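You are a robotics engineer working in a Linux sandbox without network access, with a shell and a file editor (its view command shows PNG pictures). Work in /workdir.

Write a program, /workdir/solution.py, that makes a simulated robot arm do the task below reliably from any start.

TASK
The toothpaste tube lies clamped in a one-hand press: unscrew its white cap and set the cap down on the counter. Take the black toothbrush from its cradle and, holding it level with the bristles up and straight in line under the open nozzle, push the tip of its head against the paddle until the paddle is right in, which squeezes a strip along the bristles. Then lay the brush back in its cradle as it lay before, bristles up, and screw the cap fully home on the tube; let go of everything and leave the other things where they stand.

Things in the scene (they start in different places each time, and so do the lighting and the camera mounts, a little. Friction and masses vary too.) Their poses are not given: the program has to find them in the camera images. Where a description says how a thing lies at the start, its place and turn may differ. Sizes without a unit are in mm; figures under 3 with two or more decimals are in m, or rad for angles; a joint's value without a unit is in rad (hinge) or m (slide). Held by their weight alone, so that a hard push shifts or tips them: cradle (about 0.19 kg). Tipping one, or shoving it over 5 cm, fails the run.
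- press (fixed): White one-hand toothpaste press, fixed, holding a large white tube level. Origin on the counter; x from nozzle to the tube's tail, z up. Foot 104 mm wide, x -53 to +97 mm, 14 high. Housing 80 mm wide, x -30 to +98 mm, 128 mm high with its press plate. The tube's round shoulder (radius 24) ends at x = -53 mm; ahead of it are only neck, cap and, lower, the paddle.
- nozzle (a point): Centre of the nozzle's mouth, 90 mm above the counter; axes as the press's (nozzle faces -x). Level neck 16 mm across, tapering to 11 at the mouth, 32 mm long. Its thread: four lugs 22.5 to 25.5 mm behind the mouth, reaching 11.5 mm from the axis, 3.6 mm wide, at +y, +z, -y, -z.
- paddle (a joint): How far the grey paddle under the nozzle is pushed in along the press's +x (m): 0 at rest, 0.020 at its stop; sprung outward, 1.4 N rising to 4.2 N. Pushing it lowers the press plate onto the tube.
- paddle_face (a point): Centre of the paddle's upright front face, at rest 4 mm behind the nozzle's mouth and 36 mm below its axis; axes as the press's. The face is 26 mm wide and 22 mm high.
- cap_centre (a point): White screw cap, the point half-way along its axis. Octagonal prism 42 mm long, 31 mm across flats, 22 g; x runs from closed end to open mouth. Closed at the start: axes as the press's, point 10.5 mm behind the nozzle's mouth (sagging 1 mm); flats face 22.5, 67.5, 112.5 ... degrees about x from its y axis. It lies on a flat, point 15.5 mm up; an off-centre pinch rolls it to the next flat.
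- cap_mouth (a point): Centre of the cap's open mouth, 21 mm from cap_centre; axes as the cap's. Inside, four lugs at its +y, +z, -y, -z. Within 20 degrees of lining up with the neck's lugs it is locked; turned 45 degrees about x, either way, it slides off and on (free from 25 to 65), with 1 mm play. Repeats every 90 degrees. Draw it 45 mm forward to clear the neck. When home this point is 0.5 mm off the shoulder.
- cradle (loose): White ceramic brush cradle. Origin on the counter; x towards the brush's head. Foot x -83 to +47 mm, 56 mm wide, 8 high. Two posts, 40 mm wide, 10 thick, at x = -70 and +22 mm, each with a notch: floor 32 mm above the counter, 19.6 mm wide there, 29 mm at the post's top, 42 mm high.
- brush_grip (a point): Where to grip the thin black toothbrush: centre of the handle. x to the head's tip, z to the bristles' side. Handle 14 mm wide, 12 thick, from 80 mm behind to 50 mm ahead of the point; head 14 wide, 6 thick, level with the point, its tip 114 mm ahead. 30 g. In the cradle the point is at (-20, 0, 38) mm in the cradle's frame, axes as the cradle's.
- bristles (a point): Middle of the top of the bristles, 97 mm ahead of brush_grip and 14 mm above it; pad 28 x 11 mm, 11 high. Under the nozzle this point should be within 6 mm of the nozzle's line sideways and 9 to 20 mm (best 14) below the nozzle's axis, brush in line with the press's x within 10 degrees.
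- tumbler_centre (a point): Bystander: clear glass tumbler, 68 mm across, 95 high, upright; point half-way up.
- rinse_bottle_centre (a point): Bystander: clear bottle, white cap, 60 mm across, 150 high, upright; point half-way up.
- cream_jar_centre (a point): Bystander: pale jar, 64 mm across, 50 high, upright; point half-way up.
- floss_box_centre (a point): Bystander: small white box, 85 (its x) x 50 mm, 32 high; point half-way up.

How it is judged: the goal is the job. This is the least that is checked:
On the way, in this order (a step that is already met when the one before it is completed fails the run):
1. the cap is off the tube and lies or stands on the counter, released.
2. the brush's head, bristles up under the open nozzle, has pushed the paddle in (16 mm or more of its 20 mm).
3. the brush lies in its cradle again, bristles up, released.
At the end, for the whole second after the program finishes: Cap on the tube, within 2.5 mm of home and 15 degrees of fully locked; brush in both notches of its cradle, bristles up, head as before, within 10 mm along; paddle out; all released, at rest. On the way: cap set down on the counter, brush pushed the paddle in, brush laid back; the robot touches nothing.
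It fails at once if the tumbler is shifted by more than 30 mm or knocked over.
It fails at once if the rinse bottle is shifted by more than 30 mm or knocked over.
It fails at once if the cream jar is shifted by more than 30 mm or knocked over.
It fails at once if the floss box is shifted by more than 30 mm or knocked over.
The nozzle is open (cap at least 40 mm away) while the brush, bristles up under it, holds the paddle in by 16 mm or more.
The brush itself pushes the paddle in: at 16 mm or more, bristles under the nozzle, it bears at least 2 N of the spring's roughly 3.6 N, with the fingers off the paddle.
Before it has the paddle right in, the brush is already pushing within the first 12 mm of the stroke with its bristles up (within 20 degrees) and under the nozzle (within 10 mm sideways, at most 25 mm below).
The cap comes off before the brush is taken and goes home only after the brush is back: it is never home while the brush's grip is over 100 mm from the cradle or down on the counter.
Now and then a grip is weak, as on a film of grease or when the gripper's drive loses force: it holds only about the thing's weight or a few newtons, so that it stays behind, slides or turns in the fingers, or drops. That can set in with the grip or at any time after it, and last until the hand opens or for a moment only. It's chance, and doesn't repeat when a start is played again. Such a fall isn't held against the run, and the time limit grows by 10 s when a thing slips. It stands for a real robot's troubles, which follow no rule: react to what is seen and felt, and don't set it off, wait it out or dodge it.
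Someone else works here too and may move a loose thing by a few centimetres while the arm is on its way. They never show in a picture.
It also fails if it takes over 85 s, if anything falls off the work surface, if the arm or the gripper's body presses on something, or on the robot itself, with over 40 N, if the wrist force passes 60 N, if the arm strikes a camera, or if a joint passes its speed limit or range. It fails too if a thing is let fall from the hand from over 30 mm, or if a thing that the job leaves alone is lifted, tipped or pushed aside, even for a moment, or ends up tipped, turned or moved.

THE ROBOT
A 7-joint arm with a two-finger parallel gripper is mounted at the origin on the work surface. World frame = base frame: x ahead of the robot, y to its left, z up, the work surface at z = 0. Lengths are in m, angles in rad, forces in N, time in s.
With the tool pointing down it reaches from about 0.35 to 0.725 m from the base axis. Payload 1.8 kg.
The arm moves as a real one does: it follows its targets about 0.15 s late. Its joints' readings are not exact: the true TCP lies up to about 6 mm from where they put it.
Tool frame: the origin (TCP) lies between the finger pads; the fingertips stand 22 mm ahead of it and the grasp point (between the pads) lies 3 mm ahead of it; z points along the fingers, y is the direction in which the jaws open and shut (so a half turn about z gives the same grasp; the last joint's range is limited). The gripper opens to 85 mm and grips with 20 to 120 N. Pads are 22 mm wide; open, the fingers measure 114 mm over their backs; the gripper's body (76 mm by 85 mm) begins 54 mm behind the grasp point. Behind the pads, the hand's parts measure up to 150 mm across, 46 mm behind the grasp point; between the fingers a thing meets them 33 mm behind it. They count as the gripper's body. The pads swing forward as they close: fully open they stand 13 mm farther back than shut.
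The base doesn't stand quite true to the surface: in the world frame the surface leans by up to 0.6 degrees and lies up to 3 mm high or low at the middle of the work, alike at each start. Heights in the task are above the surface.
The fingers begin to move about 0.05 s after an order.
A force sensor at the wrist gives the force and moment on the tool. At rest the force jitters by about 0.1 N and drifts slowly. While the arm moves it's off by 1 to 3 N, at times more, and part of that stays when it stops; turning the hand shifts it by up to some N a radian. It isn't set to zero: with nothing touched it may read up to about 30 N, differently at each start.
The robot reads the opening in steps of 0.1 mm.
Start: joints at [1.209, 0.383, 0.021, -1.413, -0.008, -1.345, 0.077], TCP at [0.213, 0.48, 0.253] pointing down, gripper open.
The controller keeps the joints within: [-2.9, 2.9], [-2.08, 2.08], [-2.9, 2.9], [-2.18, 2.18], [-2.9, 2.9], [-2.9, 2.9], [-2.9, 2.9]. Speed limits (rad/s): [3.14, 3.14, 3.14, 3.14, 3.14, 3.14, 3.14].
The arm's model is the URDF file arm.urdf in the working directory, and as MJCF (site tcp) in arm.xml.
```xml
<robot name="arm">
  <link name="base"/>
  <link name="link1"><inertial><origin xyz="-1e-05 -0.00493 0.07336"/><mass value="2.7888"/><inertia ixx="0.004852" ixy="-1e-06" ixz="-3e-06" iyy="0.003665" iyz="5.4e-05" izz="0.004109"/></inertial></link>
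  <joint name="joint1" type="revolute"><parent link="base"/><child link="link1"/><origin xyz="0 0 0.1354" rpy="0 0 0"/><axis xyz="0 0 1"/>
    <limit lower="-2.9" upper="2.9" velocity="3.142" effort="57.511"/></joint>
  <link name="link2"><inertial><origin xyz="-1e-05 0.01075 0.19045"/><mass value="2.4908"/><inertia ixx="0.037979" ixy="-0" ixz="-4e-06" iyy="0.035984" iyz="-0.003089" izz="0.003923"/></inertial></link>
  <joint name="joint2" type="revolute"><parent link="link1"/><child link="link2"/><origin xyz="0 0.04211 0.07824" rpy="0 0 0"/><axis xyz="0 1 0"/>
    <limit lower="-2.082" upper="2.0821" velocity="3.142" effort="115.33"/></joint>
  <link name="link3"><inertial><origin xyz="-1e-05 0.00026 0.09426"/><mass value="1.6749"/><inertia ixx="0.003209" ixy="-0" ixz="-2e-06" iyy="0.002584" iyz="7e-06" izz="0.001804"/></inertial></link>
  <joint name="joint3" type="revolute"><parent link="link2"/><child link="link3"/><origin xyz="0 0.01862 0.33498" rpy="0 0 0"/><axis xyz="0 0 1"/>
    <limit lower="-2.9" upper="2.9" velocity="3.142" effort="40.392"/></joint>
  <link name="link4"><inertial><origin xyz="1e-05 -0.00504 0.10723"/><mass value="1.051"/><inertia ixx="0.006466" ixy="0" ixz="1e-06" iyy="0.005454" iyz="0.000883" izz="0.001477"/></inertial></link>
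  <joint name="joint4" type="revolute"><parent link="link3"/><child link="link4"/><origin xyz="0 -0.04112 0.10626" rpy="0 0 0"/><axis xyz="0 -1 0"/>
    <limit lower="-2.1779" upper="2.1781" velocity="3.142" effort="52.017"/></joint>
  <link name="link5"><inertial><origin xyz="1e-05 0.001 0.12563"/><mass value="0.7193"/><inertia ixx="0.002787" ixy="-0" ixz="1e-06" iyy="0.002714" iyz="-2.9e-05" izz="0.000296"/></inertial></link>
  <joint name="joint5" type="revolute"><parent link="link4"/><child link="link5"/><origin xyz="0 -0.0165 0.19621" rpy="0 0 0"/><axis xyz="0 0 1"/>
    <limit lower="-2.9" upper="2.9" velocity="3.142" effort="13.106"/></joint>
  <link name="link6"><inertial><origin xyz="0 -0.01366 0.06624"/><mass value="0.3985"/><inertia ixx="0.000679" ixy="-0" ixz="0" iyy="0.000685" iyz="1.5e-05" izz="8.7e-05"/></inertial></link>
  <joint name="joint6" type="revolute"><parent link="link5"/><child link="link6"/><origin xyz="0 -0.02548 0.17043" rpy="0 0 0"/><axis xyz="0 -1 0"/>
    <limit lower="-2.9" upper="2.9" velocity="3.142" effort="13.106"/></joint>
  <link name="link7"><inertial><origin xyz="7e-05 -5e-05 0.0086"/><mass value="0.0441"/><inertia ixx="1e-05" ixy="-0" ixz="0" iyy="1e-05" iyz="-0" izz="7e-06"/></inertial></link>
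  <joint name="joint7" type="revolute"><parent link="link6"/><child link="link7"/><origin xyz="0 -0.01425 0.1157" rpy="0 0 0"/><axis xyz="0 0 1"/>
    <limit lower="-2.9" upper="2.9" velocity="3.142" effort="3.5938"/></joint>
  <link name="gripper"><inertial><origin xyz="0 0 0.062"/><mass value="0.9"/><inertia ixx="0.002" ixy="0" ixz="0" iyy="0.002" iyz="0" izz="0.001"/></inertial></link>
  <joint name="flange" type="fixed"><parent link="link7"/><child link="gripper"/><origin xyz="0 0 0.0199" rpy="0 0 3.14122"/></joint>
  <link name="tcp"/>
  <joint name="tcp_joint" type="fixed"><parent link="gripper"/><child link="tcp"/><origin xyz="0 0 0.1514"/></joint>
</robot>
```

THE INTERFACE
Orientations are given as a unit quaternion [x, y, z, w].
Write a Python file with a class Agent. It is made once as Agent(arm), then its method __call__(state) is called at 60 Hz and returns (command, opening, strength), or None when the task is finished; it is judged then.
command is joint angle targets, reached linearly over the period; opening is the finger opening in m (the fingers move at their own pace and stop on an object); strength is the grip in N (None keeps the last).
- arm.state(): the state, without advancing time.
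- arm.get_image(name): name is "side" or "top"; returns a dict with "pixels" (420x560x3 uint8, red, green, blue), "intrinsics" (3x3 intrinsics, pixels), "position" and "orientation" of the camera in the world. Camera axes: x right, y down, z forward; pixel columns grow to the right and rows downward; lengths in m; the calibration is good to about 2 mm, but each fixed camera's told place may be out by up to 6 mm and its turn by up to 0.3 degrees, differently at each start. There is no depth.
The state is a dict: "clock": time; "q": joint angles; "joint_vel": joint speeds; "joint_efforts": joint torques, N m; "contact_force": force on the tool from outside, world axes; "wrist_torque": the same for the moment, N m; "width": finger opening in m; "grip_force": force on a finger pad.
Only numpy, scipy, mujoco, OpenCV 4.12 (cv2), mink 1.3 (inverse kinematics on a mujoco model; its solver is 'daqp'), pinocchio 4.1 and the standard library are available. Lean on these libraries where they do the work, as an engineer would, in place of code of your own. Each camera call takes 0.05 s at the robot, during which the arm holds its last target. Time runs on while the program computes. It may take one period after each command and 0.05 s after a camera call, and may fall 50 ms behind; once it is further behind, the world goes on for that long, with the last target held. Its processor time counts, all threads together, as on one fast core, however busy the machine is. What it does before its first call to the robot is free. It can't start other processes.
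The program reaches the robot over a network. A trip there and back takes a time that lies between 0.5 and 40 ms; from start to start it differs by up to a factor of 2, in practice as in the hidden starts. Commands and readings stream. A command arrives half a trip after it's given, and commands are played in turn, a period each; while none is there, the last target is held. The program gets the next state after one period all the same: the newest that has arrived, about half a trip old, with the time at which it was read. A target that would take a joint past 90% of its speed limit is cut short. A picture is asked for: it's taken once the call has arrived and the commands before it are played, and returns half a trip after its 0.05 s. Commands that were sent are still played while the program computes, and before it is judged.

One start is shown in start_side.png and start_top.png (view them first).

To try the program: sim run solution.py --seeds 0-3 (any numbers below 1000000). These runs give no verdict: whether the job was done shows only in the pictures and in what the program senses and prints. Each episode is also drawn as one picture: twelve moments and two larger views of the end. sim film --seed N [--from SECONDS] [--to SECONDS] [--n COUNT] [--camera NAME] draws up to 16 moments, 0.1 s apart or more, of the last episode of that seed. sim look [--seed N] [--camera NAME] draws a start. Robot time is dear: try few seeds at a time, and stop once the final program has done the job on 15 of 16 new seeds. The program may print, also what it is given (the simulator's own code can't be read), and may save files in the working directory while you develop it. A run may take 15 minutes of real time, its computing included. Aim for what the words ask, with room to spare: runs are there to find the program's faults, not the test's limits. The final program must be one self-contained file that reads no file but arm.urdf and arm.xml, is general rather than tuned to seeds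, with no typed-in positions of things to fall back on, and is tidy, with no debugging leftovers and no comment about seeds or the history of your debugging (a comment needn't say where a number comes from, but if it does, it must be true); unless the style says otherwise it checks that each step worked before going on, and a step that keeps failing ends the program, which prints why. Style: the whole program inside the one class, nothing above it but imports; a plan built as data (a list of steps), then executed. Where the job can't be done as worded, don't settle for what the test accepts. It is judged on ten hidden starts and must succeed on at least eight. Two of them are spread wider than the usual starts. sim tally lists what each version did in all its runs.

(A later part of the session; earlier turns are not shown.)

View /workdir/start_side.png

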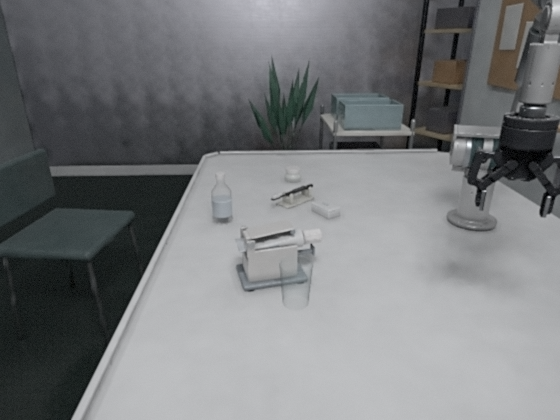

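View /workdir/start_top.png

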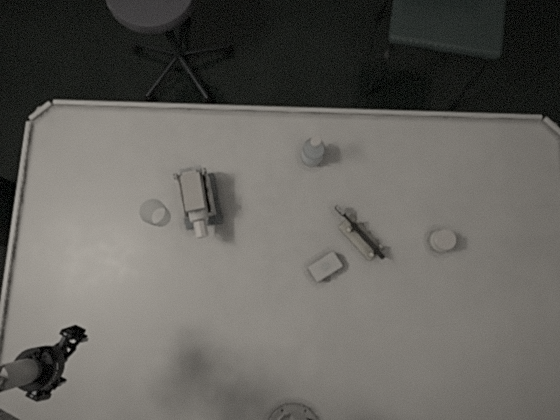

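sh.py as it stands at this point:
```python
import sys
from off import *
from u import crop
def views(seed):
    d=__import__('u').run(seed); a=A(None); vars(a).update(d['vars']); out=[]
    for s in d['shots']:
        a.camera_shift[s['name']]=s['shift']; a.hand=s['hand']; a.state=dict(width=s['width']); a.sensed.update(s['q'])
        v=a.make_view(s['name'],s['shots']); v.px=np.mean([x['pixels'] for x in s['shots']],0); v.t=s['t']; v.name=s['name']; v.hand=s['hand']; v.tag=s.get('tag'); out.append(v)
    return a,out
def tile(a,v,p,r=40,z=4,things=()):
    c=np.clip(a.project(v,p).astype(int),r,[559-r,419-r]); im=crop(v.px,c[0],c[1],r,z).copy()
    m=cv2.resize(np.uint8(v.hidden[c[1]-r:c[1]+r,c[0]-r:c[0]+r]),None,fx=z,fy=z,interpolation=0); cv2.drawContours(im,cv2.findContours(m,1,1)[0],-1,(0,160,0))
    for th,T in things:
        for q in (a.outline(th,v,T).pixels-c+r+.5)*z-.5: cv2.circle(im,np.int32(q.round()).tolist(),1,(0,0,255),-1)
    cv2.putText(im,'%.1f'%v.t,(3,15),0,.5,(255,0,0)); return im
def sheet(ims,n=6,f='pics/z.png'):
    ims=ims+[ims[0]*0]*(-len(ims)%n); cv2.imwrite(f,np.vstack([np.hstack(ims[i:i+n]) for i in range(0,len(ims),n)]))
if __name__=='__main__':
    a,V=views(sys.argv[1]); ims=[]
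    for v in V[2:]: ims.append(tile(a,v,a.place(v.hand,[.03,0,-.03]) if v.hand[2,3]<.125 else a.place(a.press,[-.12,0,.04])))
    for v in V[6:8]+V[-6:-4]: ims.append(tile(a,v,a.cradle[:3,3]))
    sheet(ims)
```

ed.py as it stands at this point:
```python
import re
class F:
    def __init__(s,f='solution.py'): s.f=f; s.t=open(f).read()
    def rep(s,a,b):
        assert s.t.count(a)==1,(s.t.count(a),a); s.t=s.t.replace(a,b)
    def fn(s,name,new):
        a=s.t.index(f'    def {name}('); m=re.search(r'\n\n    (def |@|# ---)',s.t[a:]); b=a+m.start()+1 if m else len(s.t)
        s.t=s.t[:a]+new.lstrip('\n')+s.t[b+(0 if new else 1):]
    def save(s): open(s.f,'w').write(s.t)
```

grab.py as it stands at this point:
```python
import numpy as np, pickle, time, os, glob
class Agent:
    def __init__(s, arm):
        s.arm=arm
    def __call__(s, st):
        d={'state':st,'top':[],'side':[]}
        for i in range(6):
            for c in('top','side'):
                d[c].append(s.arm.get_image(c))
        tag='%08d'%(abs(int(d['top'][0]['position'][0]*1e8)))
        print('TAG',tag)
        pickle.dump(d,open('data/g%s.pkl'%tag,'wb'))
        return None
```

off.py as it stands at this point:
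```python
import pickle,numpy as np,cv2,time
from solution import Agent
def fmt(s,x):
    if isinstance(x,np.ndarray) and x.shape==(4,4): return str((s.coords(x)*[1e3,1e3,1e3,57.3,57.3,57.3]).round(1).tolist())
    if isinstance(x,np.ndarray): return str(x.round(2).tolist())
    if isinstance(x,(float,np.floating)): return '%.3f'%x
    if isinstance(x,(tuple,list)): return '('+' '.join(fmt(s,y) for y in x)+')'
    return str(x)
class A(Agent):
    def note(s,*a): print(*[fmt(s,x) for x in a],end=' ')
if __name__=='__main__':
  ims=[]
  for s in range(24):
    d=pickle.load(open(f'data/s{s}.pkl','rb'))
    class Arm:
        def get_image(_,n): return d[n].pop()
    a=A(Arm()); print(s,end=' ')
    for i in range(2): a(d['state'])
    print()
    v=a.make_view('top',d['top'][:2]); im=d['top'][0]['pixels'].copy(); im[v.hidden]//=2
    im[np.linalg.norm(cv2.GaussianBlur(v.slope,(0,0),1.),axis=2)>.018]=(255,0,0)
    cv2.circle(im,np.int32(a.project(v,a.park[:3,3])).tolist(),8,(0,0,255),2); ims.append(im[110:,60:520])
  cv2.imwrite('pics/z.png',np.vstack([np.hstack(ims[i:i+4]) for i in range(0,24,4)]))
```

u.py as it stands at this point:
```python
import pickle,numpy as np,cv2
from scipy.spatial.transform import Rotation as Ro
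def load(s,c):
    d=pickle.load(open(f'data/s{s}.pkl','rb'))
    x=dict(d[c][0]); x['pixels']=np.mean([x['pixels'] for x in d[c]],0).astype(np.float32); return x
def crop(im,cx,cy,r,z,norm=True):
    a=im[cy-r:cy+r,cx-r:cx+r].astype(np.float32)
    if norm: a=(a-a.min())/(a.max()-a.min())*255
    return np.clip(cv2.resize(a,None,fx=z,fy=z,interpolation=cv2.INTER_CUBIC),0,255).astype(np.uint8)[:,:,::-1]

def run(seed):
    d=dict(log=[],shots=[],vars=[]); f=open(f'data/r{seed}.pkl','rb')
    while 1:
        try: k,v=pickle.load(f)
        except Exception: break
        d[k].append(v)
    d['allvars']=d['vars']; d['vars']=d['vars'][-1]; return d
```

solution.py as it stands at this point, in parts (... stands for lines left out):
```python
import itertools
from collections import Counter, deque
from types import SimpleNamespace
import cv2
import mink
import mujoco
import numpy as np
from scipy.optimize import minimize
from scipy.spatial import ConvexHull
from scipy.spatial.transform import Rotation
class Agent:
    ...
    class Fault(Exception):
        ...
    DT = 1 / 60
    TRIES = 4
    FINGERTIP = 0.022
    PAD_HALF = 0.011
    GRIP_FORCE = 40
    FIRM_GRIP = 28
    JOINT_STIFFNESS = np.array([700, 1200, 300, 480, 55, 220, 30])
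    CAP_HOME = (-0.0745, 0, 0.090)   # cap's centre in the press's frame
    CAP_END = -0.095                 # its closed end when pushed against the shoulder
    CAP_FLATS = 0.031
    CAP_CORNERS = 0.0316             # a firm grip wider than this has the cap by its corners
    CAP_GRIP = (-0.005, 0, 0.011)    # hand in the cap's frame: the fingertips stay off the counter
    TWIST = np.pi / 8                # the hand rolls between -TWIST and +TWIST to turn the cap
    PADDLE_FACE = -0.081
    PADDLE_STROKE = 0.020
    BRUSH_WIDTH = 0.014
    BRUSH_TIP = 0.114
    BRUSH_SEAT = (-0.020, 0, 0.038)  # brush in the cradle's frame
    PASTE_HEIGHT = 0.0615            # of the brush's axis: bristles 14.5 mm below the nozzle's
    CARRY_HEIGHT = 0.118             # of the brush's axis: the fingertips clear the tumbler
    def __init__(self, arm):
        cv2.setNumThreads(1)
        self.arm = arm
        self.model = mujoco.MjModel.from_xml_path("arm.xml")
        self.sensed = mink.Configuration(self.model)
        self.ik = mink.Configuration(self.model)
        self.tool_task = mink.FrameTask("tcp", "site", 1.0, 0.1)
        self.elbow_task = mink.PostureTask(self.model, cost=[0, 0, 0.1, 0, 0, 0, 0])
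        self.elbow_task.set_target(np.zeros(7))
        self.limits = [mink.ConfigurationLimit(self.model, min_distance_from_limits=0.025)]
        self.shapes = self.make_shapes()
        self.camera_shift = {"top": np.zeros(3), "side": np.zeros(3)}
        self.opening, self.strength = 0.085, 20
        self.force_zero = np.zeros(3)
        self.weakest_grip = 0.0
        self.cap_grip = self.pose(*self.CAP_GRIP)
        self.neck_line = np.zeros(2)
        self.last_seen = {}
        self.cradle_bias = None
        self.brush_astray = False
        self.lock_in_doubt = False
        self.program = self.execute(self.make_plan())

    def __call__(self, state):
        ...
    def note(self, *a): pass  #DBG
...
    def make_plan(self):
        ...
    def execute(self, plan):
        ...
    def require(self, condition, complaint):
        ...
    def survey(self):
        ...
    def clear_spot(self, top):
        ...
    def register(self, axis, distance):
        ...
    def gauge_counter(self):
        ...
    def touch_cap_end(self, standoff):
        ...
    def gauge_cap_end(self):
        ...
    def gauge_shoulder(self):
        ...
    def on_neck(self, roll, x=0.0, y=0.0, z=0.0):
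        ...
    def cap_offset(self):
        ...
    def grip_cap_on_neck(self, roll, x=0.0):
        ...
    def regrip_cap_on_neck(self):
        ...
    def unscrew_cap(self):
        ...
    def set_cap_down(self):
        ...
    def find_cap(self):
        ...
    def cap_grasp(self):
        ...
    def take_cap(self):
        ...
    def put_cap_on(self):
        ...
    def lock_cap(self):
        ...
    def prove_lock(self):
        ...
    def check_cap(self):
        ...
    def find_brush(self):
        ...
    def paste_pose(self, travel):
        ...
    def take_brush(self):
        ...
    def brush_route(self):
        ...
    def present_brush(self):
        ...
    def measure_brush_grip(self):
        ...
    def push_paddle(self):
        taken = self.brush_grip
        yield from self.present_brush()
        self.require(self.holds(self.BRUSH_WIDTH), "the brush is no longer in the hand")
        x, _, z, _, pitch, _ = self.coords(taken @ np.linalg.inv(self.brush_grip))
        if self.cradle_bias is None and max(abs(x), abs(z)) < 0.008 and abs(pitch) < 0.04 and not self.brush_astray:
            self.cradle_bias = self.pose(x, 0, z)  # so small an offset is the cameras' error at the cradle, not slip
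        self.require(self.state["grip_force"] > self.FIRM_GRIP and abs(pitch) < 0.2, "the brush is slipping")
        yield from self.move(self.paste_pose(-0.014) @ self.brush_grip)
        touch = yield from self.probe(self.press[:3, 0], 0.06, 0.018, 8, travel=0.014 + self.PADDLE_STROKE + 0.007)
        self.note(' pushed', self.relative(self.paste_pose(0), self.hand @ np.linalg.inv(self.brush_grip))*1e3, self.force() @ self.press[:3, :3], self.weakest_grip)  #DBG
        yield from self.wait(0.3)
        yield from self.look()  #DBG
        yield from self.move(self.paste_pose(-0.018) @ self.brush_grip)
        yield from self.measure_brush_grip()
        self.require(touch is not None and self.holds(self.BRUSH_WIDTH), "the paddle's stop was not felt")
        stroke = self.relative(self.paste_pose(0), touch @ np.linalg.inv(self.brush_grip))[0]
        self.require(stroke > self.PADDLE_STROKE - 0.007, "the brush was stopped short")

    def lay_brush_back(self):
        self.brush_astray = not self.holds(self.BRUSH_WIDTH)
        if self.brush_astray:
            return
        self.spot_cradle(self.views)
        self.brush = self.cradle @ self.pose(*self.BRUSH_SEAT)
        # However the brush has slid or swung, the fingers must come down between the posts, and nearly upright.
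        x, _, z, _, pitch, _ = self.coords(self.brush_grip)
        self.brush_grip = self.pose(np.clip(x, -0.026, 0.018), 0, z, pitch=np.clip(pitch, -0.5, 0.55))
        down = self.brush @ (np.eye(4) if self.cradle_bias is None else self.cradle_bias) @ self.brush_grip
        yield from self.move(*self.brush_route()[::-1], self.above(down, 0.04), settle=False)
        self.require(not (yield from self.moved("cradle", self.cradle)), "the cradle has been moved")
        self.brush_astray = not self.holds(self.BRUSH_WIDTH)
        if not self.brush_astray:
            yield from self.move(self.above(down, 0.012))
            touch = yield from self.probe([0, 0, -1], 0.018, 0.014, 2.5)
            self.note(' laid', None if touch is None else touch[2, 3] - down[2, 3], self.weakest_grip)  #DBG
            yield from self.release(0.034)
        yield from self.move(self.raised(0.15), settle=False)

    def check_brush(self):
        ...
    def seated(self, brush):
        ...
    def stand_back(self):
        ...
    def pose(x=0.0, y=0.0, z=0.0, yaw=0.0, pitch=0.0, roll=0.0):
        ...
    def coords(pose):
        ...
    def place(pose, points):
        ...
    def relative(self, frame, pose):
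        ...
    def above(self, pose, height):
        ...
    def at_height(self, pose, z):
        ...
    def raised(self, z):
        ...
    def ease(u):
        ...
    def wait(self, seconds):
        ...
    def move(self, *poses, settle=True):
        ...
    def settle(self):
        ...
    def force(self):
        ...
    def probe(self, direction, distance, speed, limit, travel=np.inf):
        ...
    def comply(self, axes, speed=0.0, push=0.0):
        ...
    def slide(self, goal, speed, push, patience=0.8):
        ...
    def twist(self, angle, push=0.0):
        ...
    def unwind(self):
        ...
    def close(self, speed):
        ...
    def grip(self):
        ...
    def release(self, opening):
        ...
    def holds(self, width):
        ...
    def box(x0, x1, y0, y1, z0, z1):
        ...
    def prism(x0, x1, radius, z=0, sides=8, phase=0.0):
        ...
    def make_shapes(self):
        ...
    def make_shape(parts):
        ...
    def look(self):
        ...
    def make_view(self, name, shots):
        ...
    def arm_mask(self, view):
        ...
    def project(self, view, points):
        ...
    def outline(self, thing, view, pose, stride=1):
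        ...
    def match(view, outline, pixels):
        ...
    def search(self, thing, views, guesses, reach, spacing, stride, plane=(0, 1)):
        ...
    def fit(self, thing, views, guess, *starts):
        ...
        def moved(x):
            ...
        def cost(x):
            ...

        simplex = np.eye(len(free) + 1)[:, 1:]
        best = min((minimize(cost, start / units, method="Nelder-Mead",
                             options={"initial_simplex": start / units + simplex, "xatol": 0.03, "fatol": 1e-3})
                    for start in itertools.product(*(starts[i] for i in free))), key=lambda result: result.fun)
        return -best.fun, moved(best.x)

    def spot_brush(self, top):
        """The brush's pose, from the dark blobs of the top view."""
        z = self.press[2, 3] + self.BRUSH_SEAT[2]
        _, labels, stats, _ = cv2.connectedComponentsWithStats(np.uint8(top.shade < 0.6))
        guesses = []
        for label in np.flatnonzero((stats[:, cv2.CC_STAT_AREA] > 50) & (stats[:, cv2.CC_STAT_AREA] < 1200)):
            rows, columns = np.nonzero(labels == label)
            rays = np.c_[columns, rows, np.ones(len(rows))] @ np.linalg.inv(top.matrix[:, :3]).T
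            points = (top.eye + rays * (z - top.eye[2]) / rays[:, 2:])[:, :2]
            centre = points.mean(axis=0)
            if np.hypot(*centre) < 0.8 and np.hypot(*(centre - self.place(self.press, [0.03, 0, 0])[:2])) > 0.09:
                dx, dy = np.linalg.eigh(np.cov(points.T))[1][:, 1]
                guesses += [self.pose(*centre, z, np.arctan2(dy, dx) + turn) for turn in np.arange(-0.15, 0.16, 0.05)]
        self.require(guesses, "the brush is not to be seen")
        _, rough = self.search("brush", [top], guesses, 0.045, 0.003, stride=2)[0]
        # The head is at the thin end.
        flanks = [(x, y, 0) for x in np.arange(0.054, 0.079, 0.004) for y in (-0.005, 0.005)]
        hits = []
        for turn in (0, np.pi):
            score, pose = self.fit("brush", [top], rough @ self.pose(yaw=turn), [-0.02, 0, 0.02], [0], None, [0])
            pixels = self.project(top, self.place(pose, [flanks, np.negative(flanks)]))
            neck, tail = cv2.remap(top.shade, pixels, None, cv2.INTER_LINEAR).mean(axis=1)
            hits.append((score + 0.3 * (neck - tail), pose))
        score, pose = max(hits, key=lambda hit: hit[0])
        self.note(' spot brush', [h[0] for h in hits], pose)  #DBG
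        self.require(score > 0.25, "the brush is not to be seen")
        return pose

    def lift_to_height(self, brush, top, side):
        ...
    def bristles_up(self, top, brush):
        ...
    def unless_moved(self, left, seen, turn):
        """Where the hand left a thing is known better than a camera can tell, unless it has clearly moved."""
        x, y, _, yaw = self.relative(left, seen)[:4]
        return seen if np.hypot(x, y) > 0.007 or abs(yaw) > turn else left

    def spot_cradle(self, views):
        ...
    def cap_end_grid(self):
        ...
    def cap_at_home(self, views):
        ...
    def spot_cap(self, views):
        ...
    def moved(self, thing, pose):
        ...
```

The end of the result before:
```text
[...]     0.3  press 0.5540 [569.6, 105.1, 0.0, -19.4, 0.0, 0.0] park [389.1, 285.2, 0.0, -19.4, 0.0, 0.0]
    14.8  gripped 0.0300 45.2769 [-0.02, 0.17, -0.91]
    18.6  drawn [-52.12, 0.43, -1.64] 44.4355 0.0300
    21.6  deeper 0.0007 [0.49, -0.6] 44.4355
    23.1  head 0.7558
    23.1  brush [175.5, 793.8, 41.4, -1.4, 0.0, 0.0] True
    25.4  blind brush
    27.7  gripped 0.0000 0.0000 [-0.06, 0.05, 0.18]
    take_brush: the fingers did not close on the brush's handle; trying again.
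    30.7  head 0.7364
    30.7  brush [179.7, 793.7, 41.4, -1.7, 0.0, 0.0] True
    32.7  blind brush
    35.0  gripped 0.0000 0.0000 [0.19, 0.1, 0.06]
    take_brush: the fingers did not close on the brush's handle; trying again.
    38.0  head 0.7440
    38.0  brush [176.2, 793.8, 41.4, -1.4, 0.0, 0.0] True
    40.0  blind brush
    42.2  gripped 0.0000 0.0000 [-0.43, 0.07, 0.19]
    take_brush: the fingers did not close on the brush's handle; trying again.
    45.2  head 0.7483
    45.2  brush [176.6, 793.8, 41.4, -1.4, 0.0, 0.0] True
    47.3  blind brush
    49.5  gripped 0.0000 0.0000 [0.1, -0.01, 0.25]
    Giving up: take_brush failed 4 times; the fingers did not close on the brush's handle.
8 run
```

```bash
cd /workdir; cat > c3.py <<'E'
from sh import *
a,V=views(15); ims=[tile(a,V[2],np.array([.58,-.23,.04])),tile(a,V[2],np.array([.18,.79,.04]))]
for s in(8,9,11,14,3):
    a,V=views(s); P=[v for v in V if v.tag=='push_paddle'][2:4]
    for v in P: ims.append(tile(a,v,a.place(a.press,[-.085,0,.075]),20,8))
for s in(8,9,10,11,12,13,14,5):
    a,V=views(s)
    for v in V[1],V[-1]: ims.append(tile(a,v,a.place(a.press,[-.075,0,.085]),20,8))
    ims.append(tile(a,V[-2],a.cradle[:3,3]))
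sheet(ims)
E
python c3.py
```

View /workdir/pics/z.png

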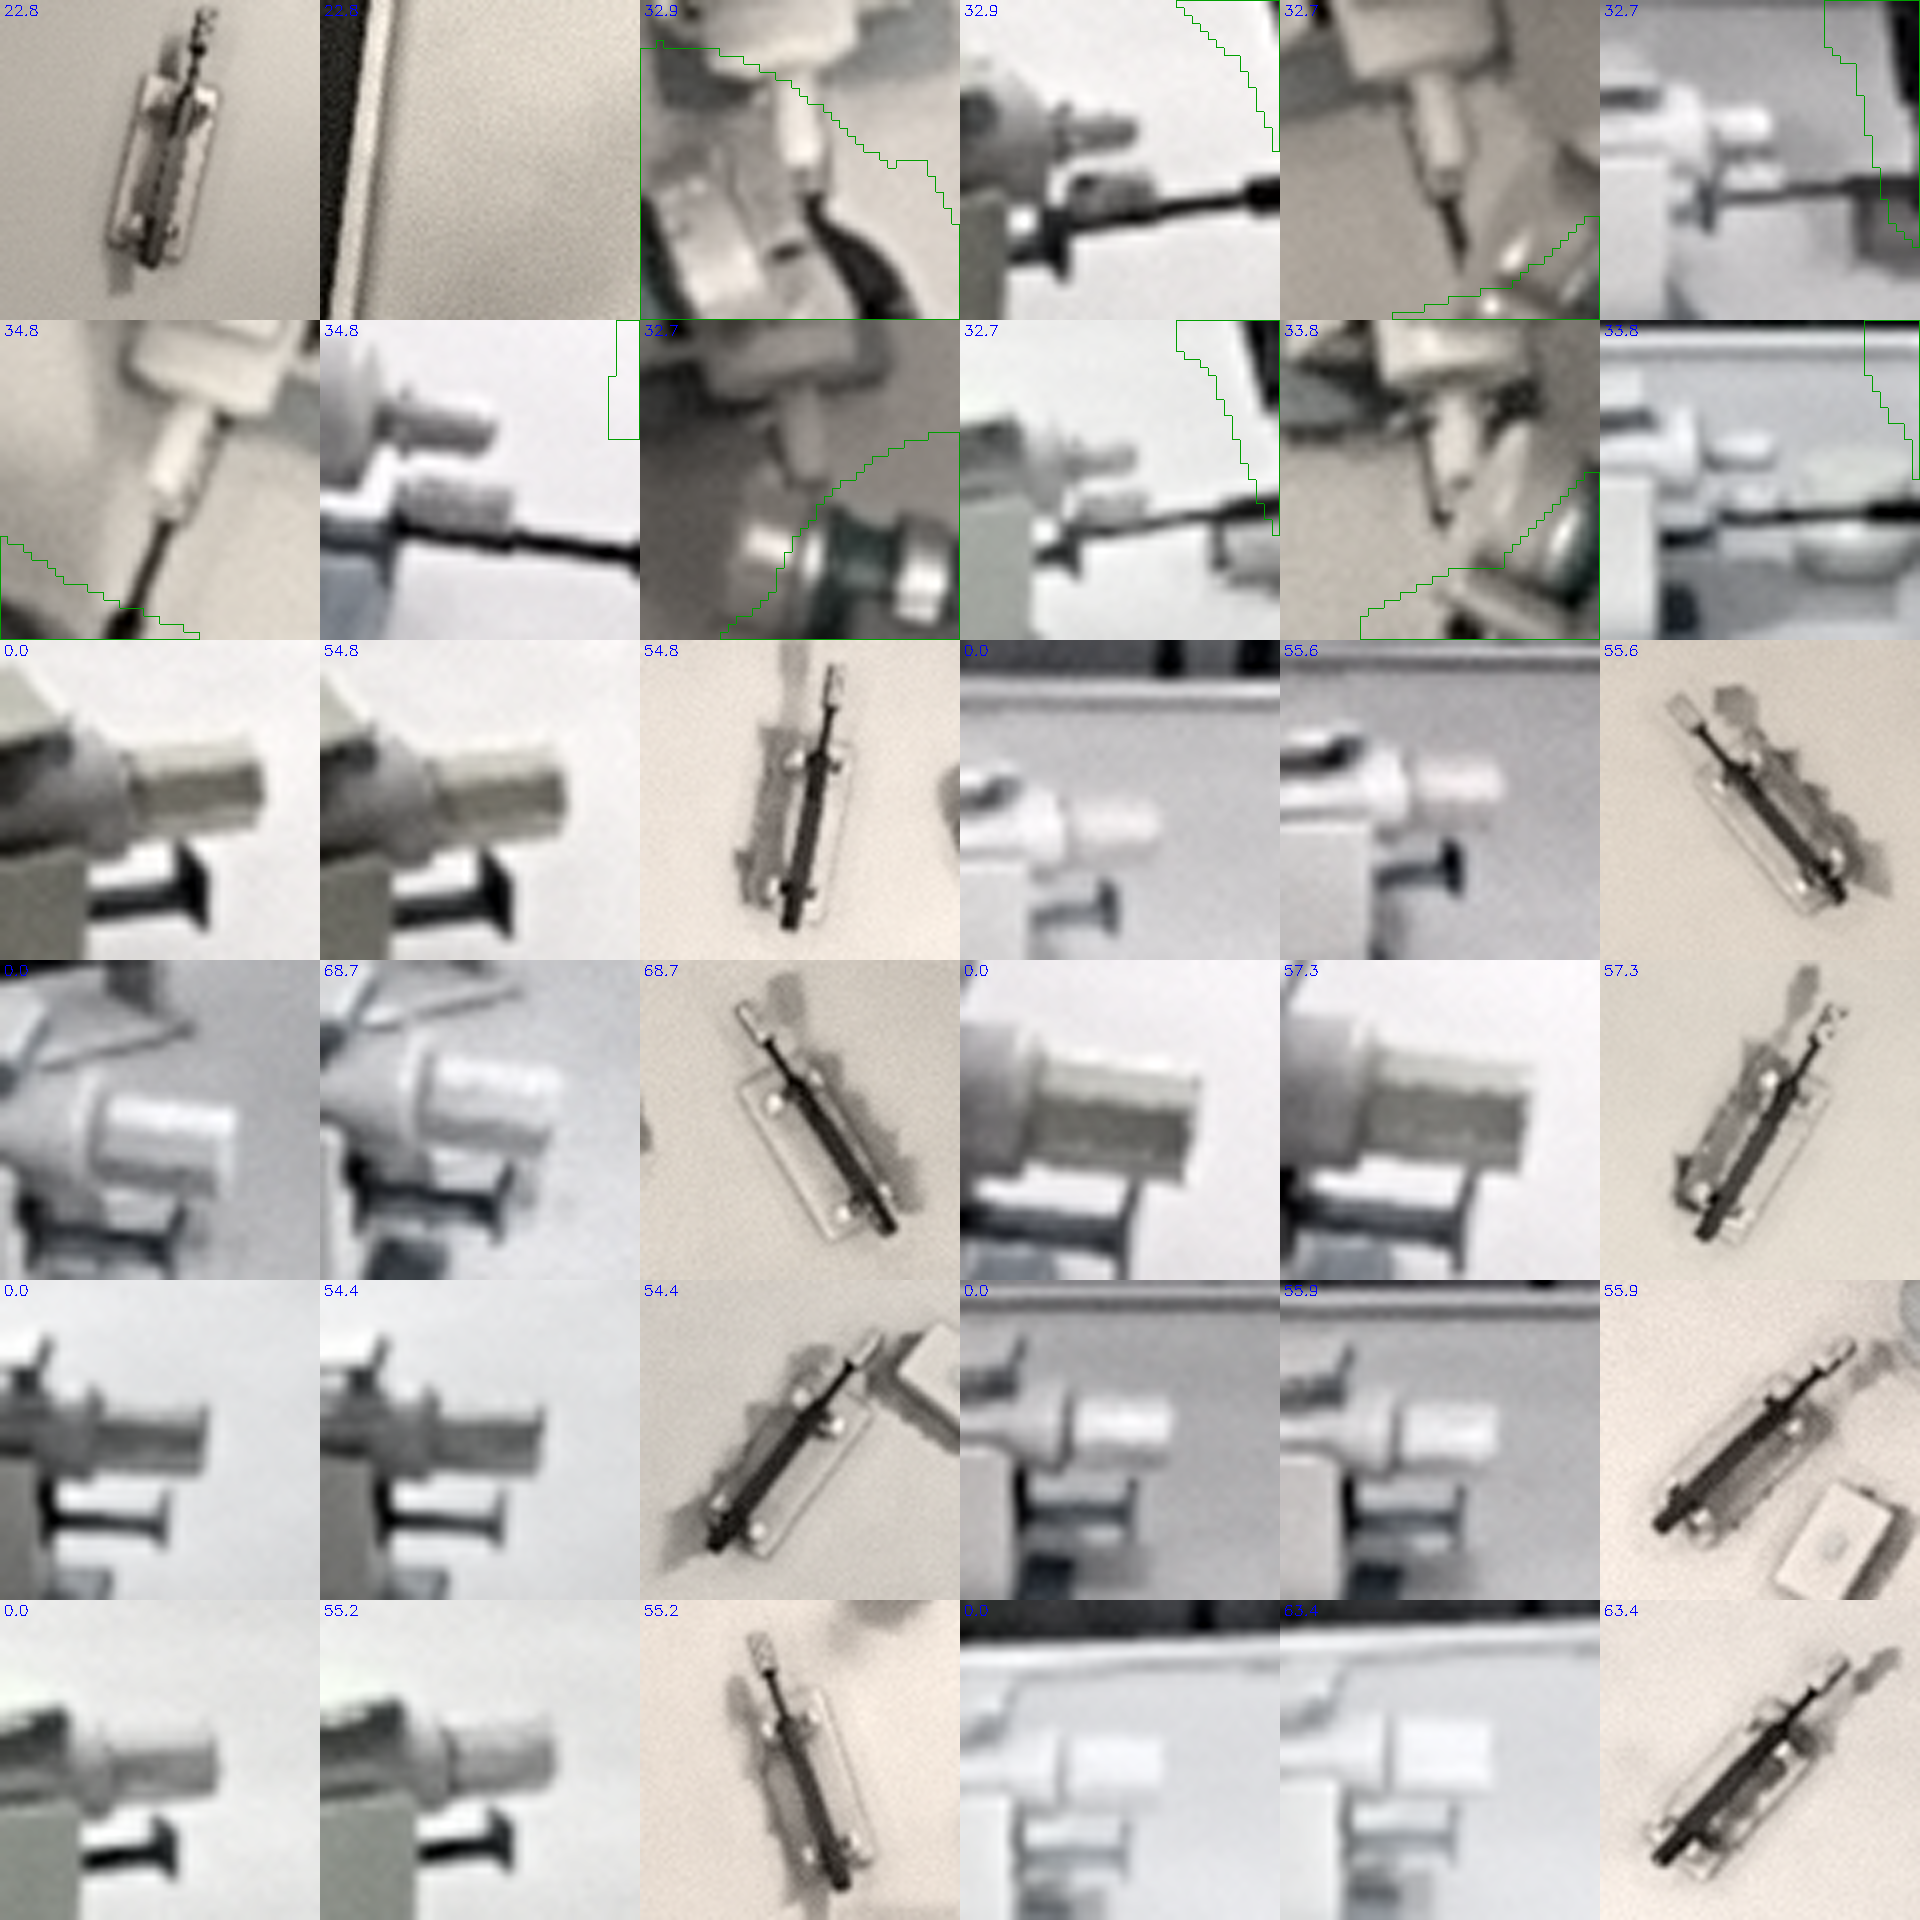

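```bash
cd /workdir; python - <<'E'
from ed import F
f=F()
a=f.t.index('    def spot_brush('); b=f.t.index('        # The head is at the thin end.')
f.t=f.t[:a]+'''    def dark_streaks(self, top, z):
        """Level poses at height z along the top view's dark blobs."""
        for darkness in (0.55, 0.72):
            _, labels, stats, _ = cv2.connectedComponentsWithStats(np.uint8(top.shade < darkness))
            for label in np.flatnonzero((stats[:, cv2.CC_STAT_AREA] > 50) & (stats[:, cv2.CC_STAT_AREA] < 1200)):
                rows, columns = np.nonzero(labels == label)
                rays = np.c_[columns, rows, np.ones(len(rows))] @ np.linalg.inv(top.matrix[:, :3]).T
                points = top.eye + rays * (z - top.eye[2]) / rays[:, 2:]
                dx, dy = np.linalg.eigh(np.cov(points.T[:2]))[1][:, 1]
                yield self.pose(*points.mean(axis=0), np.arctan2(dy, dx))

    def spot_brush(self, top):
        """The brush's pose, taking it to lie level at the cradle's height."""
        def possible(pose):
            x, y = self.relative(self.press, pose)[:2]
            return pose[0, 3] > 0.15 and np.hypot(*pose[:2, 3]) < 0.77 and not (-0.06 < x < 0.13 and abs(y) < 0.075)

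        guesses = [streak @ self.pose(yaw=yaw)
                   for streak in filter(possible, self.dark_streaks(top, self.press[2, 3] + self.BRUSH_SEAT[2]))
                   for yaw in np.arange(-0.15, 0.16, 0.05)]
        roughs = [pose for _, pose in self.search("brush", [top], guesses, 0.045, 0.003, stride=2) if possible(pose)]
        self.require(roughs, "the brush is not to be seen")
'''+f.t[b:]
f.rep("""        for turn in (0, np.pi):
            score, pose""","""        for rough, turn in itertools.product(roughs[:2], (0, np.pi)):
            score, pose""")
f.rep('score > 0.25, "the brush is not','score > 0.2, "the brush is not')
f.rep("np.hypot(x, y) > 0.007 or","np.hypot(x, y) > 0.008 or")
f.rep('''        if self.cradle_bias is None and max(abs(x), abs(z)) < 0.008 and abs(pitch) < 0.04 and not self.brush_astray:
            self.cradle_bias = self.pose(x, 0, z)  # so small an offset is the cameras' error at the cradle, not slip
''','''        if max(abs(x), abs(z)) < 0.01 and abs(pitch) < 0.04 and not self.brush_astray:
            self.cradle_bias = self.pose(x, 0, z)  # so small an offset is the cameras' error at the cradle, not slip
''')
f.rep("self.cradle_bias = None","self.cradle_bias = np.eye(4)")
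f.rep("(np.eye(4) if self.cradle_bias is None else self.cradle_bias)","self.cradle_bias")
f.save()
E
sed -i 's/range(6)/range(4)/' grab.py; sim run grab.py --seeds 24-71 > log.txt; python - <<'E'
import re,os
t=open('log.txt').read()
for s,tag in re.findall(r'seed (\d+):.*?TAG (\d+)',t,re.S): os.rename(f'data/g{tag}.pkl',f'data/s{s}.pkl')
E
cat > off2.py <<'E'
from off import *
ims=[]
for s in [15,6]+list(range(24,72)):
    d=pickle.load(open(f'data/s{s}.pkl','rb'))
    class Arm:
        def get_image(_,n): return d[n].pop()
    a=A(Arm()); print(s,end=' ')
    for i in range(2): a(d['state'])
    print(); a.note=lambda *x:0
    v=a.make_view('top',d['top'][:2]); im=d['top'][0]['pixels'].copy()
    for th,T in(('press',a.press),('brush',a.spot_brush(v))):
        cv2.arrowedLine(im,*np.int32(a.project(v,a.place(T,[[-.08,0,.09*(th=='press')],[.11,0,.09*(th=='press')]]))).tolist(),(0,255,0))
    cv2.circle(im,np.int32(a.project(v,a.park[:3,3])).tolist(),8,(0,0,255),2); im=im[110:350,130:450].copy(); cv2.putText(im,str(s),(3,235),0,.6,(0,0,255)); ims.append(im)
cv2.imwrite('pics/z.png',np.vstack([np.hstack(ims[i:i+6]) for i in range(2,50,6)]))
E
OMP_NUM_THREADS=1 python off2.py | sed 's/, 0.0, 0.0\]/]/g; s/park.*//; s/survey  spot brush//'
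```

View /workdir/pics/z.png

```text
15  (0.146 0.359 0.146 0.358) [583.6, -227.7, 38.0, -14.5]  press 0.553 [569.6, 105.1, 0.0, -19.5] 
6  (0.189 0.309 0.189 0.309) [500.5, -136.0, 38.0, -14.9]  press 0.529 [568.5, 250.9, 0.0, -5.4] 
24  (0.218 0.451 0.217 0.452) [542.4, 138.0, 38.0, -38.1]  press 0.591 [519.4, -104.1, 0.0, 0.7] 
25  (0.204 0.413 0.171 0.415) [435.3, -190.0, 38.0, 26.8]  press 0.560 [613.2, 62.6, 0.0, -5.4] 
26  (0.228 0.367 0.230 0.368) [550.6, -273.5, 38.0, -30.1]  press 0.543 [549.0, 208.5, 0.0, 9.0] 
27  (0.174 0.431 0.169 0.429) [506.9, 308.6, 38.0, -27.5]  press 0.591 [629.0, -229.9, 0.0, -7.2] 
28  (0.253 0.506 0.252 0.506) [484.3, -207.1, 38.0, 41.7]  press 0.587 [574.2, 310.9, 0.0, -19.0] 
29  (0.201 0.465 0.202 0.463) [477.8, -181.0, 38.0, -10.2]  press 0.585 [582.3, 86.7, 0.0, -8.8] 
30  (0.180 0.420 0.180 0.420) [585.3, -174.8, 38.0, -35.7]  press 0.546 [526.2, 305.2, 0.0, 4.3] 
31  (0.175 0.447 0.175 0.448) [581.0, 154.7, 38.0, -30.3]  press 0.604 [665.1, -198.1, 0.0, -1.3] 
32  (0.226 0.448 0.227 0.444) [499.1, 308.1, 38.0, 15.4]  press 0.593 [601.4, -205.4, 0.0, -7.1] 
33  (0.182 0.399 0.182 0.398) [503.4, 149.7, 38.0, 3.7]  press 0.535 [691.5, -139.1, 0.0, -8.6] 
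34  (0.214 0.424 0.214 0.424) [611.8, -90.0, 38.0, 37.1]  press 0.573 [596.8, 316.7, 0.0, 6.8] 
35  (0.152 0.312 0.151 0.312) [620.7, 89.5, 38.0, 38.0]  press 0.542 [486.5, -329.5, 0.0, 18.8] 
36  (0.198 0.434 0.198 0.434) [517.3, -272.2, 38.0, 34.6]  press 0.545 [569.7, 161.7, 0.0, -4.3] 
37  (0.197 0.434 0.197 0.432) [566.3, 106.3, 38.0, -40.0]  press 0.579 [660.9, -186.0, 0.0, 8.3] 
38  (0.199 0.425 0.199 0.425) [586.5, -216.3, 38.0, -0.8]  press 0.556 [626.0, 295.1, 0.0, 5.8] 
39  (0.227 0.428 0.227 0.429) [512.5, 261.8, 38.0, -25.3]  press 0.609 [602.3, -115.5, 0.0, -7.2] 
40  (0.232 0.421 0.232 0.434) [577.9, 166.1, 38.0, -15.2]  press 0.575 [562.9, -124.5, 0.0, -18.9] 
41  (0.145 0.320 0.144 0.320) [572.1, -226.5, 38.0, 9.4]  press 0.582 [609.3, 151.2, 0.0, 13.1] 
42  (0.220 0.422 0.220 0.420) [546.3, -98.1, 38.0, 26.6]  press 0.585 [643.1, 122.8, 0.0, 7.8] 
43  (0.177 0.371 0.176 0.371) [489.0, -182.8, 38.0, -21.0]  press 0.626 [638.4, 123.4, 0.0, 13.9] 
44  (0.245 0.440 0.237 0.439) [524.5, -98.5, 38.0, -14.5]  press 0.597 [616.1, 87.7, 0.0, 19.3] 
45  (0.305 0.424 0.304 0.425) [521.0, -304.3, 38.0, 8.9]  press 0.612 [640.0, 120.5, 0.0, 13.2] 
46  (0.219 0.358 0.219 0.357) [528.4, -242.6, 38.0, 25.7]  press 0.633 [595.8, 87.8, 0.0, 5.1] 
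47  (0.209 0.489 0.209 0.488) [519.6, -132.8, 38.0, 33.4]  press 0.601 [639.1, 252.9, 0.0, -16.6] 
48  (0.189 0.464 0.187 0.465) [560.7, -284.3, 38.0, 2.5]  press 0.619 [610.5, 97.3, 0.0, 7.9] 
49  (0.189 0.430 0.194 0.425) [550.2, -268.9, 38.0, 45.7]  press 0.597 [651.4, 178.7, 0.0, 4.3] 
50  (0.258 0.479 0.258 0.479) [566.8, -87.3, 38.0, 5.4]  press 0.629 [670.9, 156.6, 0.0, 19.8] 
51  (0.237 0.463 0.237 0.463) [539.0, 74.0, 38.0, 21.2]  press 0.558 [562.2, -301.3, 0.0, -11.8] 
52  (0.215 0.470 0.215 0.470) [568.0, 319.3, 38.0, -45.0]  press 0.602 [589.8, -249.9, 0.0, -19.9] 
53  (0.242 0.479 0.241 0.478) [581.9, 188.7, 38.0, 17.5]  press 0.596 [568.9, -148.7, 0.0, 18.7] 
54  (0.221 0.336 0.221 0.336) [557.8, 284.6, 38.0, -34.5]  press 0.537 [589.5, -83.7, 0.0, 4.5] 
55  (0.242 0.463 0.241 0.463) [548.2, 203.7, 38.0, 40.7]  press 0.557 [660.9, -153.8, 0.0, -10.0] 
56  (0.165 0.383 0.164 0.383) [519.6, -138.4, 38.0, -12.2]  press 0.589 [680.2, 176.3, 0.0, 9.9] 
57  (0.245 0.458 0.235 0.458) [540.6, -303.7, 38.0, 21.0]  press 0.582 [574.9, 298.2, 0.0, -6.5] 
58  (0.207 0.348 0.207 0.347) [534.8, 231.8, 38.0, -33.2]  press 0.535 [524.9, -220.6, 0.0, -13.0] 
59  (0.189 0.396 0.189 0.396) [547.0, 149.9, 38.0, 43.2]  press 0.577 [681.7, -188.1, 0.0, -4.7] 
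60  (0.350 0.189 0.191 0.351) [520.3, 250.2, 38.0, 44.6]  press 0.568 [523.6, -102.3, 0.0, 20.5] 
61  (0.192 0.415 0.193 0.414) [520.8, 223.3, 38.0, 40.8]  press 0.585 [499.6, -158.7, 0.0, 8.4] 
62  (0.209 0.420 0.235 0.421) [598.5, 154.0, 38.0, 34.2]  press 0.548 [636.3, -268.6, 0.0, -9.0] 
63  (0.237 0.432 0.237 0.433) [604.6, 200.0, 38.0, -19.8]  press 0.551 [682.0, -217.6, 0.0, 0.0] 
64  (0.226 0.453 0.226 0.453) [555.0, 80.4, 38.0, 11.4]  press 0.545 [695.9, -131.2, 0.0, -7.2] 
65  (0.181 0.453 0.173 0.452) [608.6, 260.4, 38.0, -42.4]  press 0.606 [533.9, -239.9, 0.0, -10.7] 
66  (0.235 0.425 0.235 0.424) [556.5, 88.4, 38.0, -5.7]  press 0.553 [687.3, -87.9, 0.0, 6.1] 
67  (0.206 0.432 0.206 0.431) [568.4, 134.6, 38.0, -13.6]  press 0.570 [657.7, -141.8, 0.0, -7.2] 
68  (0.229 0.447 0.229 0.446) [570.8, -188.4, 38.0, 2.6]  press 0.572 [644.1, 212.0, 0.0, 5.2] 
69  (0.225 0.423 0.226 0.424) [587.4, -94.5, 38.0, -5.3]  press 0.573 [630.4, 100.4, 0.0, 9.4] 
70  (0.162 0.357 0.162 0.358) [559.9, -135.3, 38.0, -45.8]  press 0.572 [674.7, 116.1, 0.0, 18.9] 
71  (0.155 0.305 0.155 0.306) [479.8, -184.2, 38.0, -27.0]  press 0.572 [702.2, 125.1, 0.0, 5.6]
```

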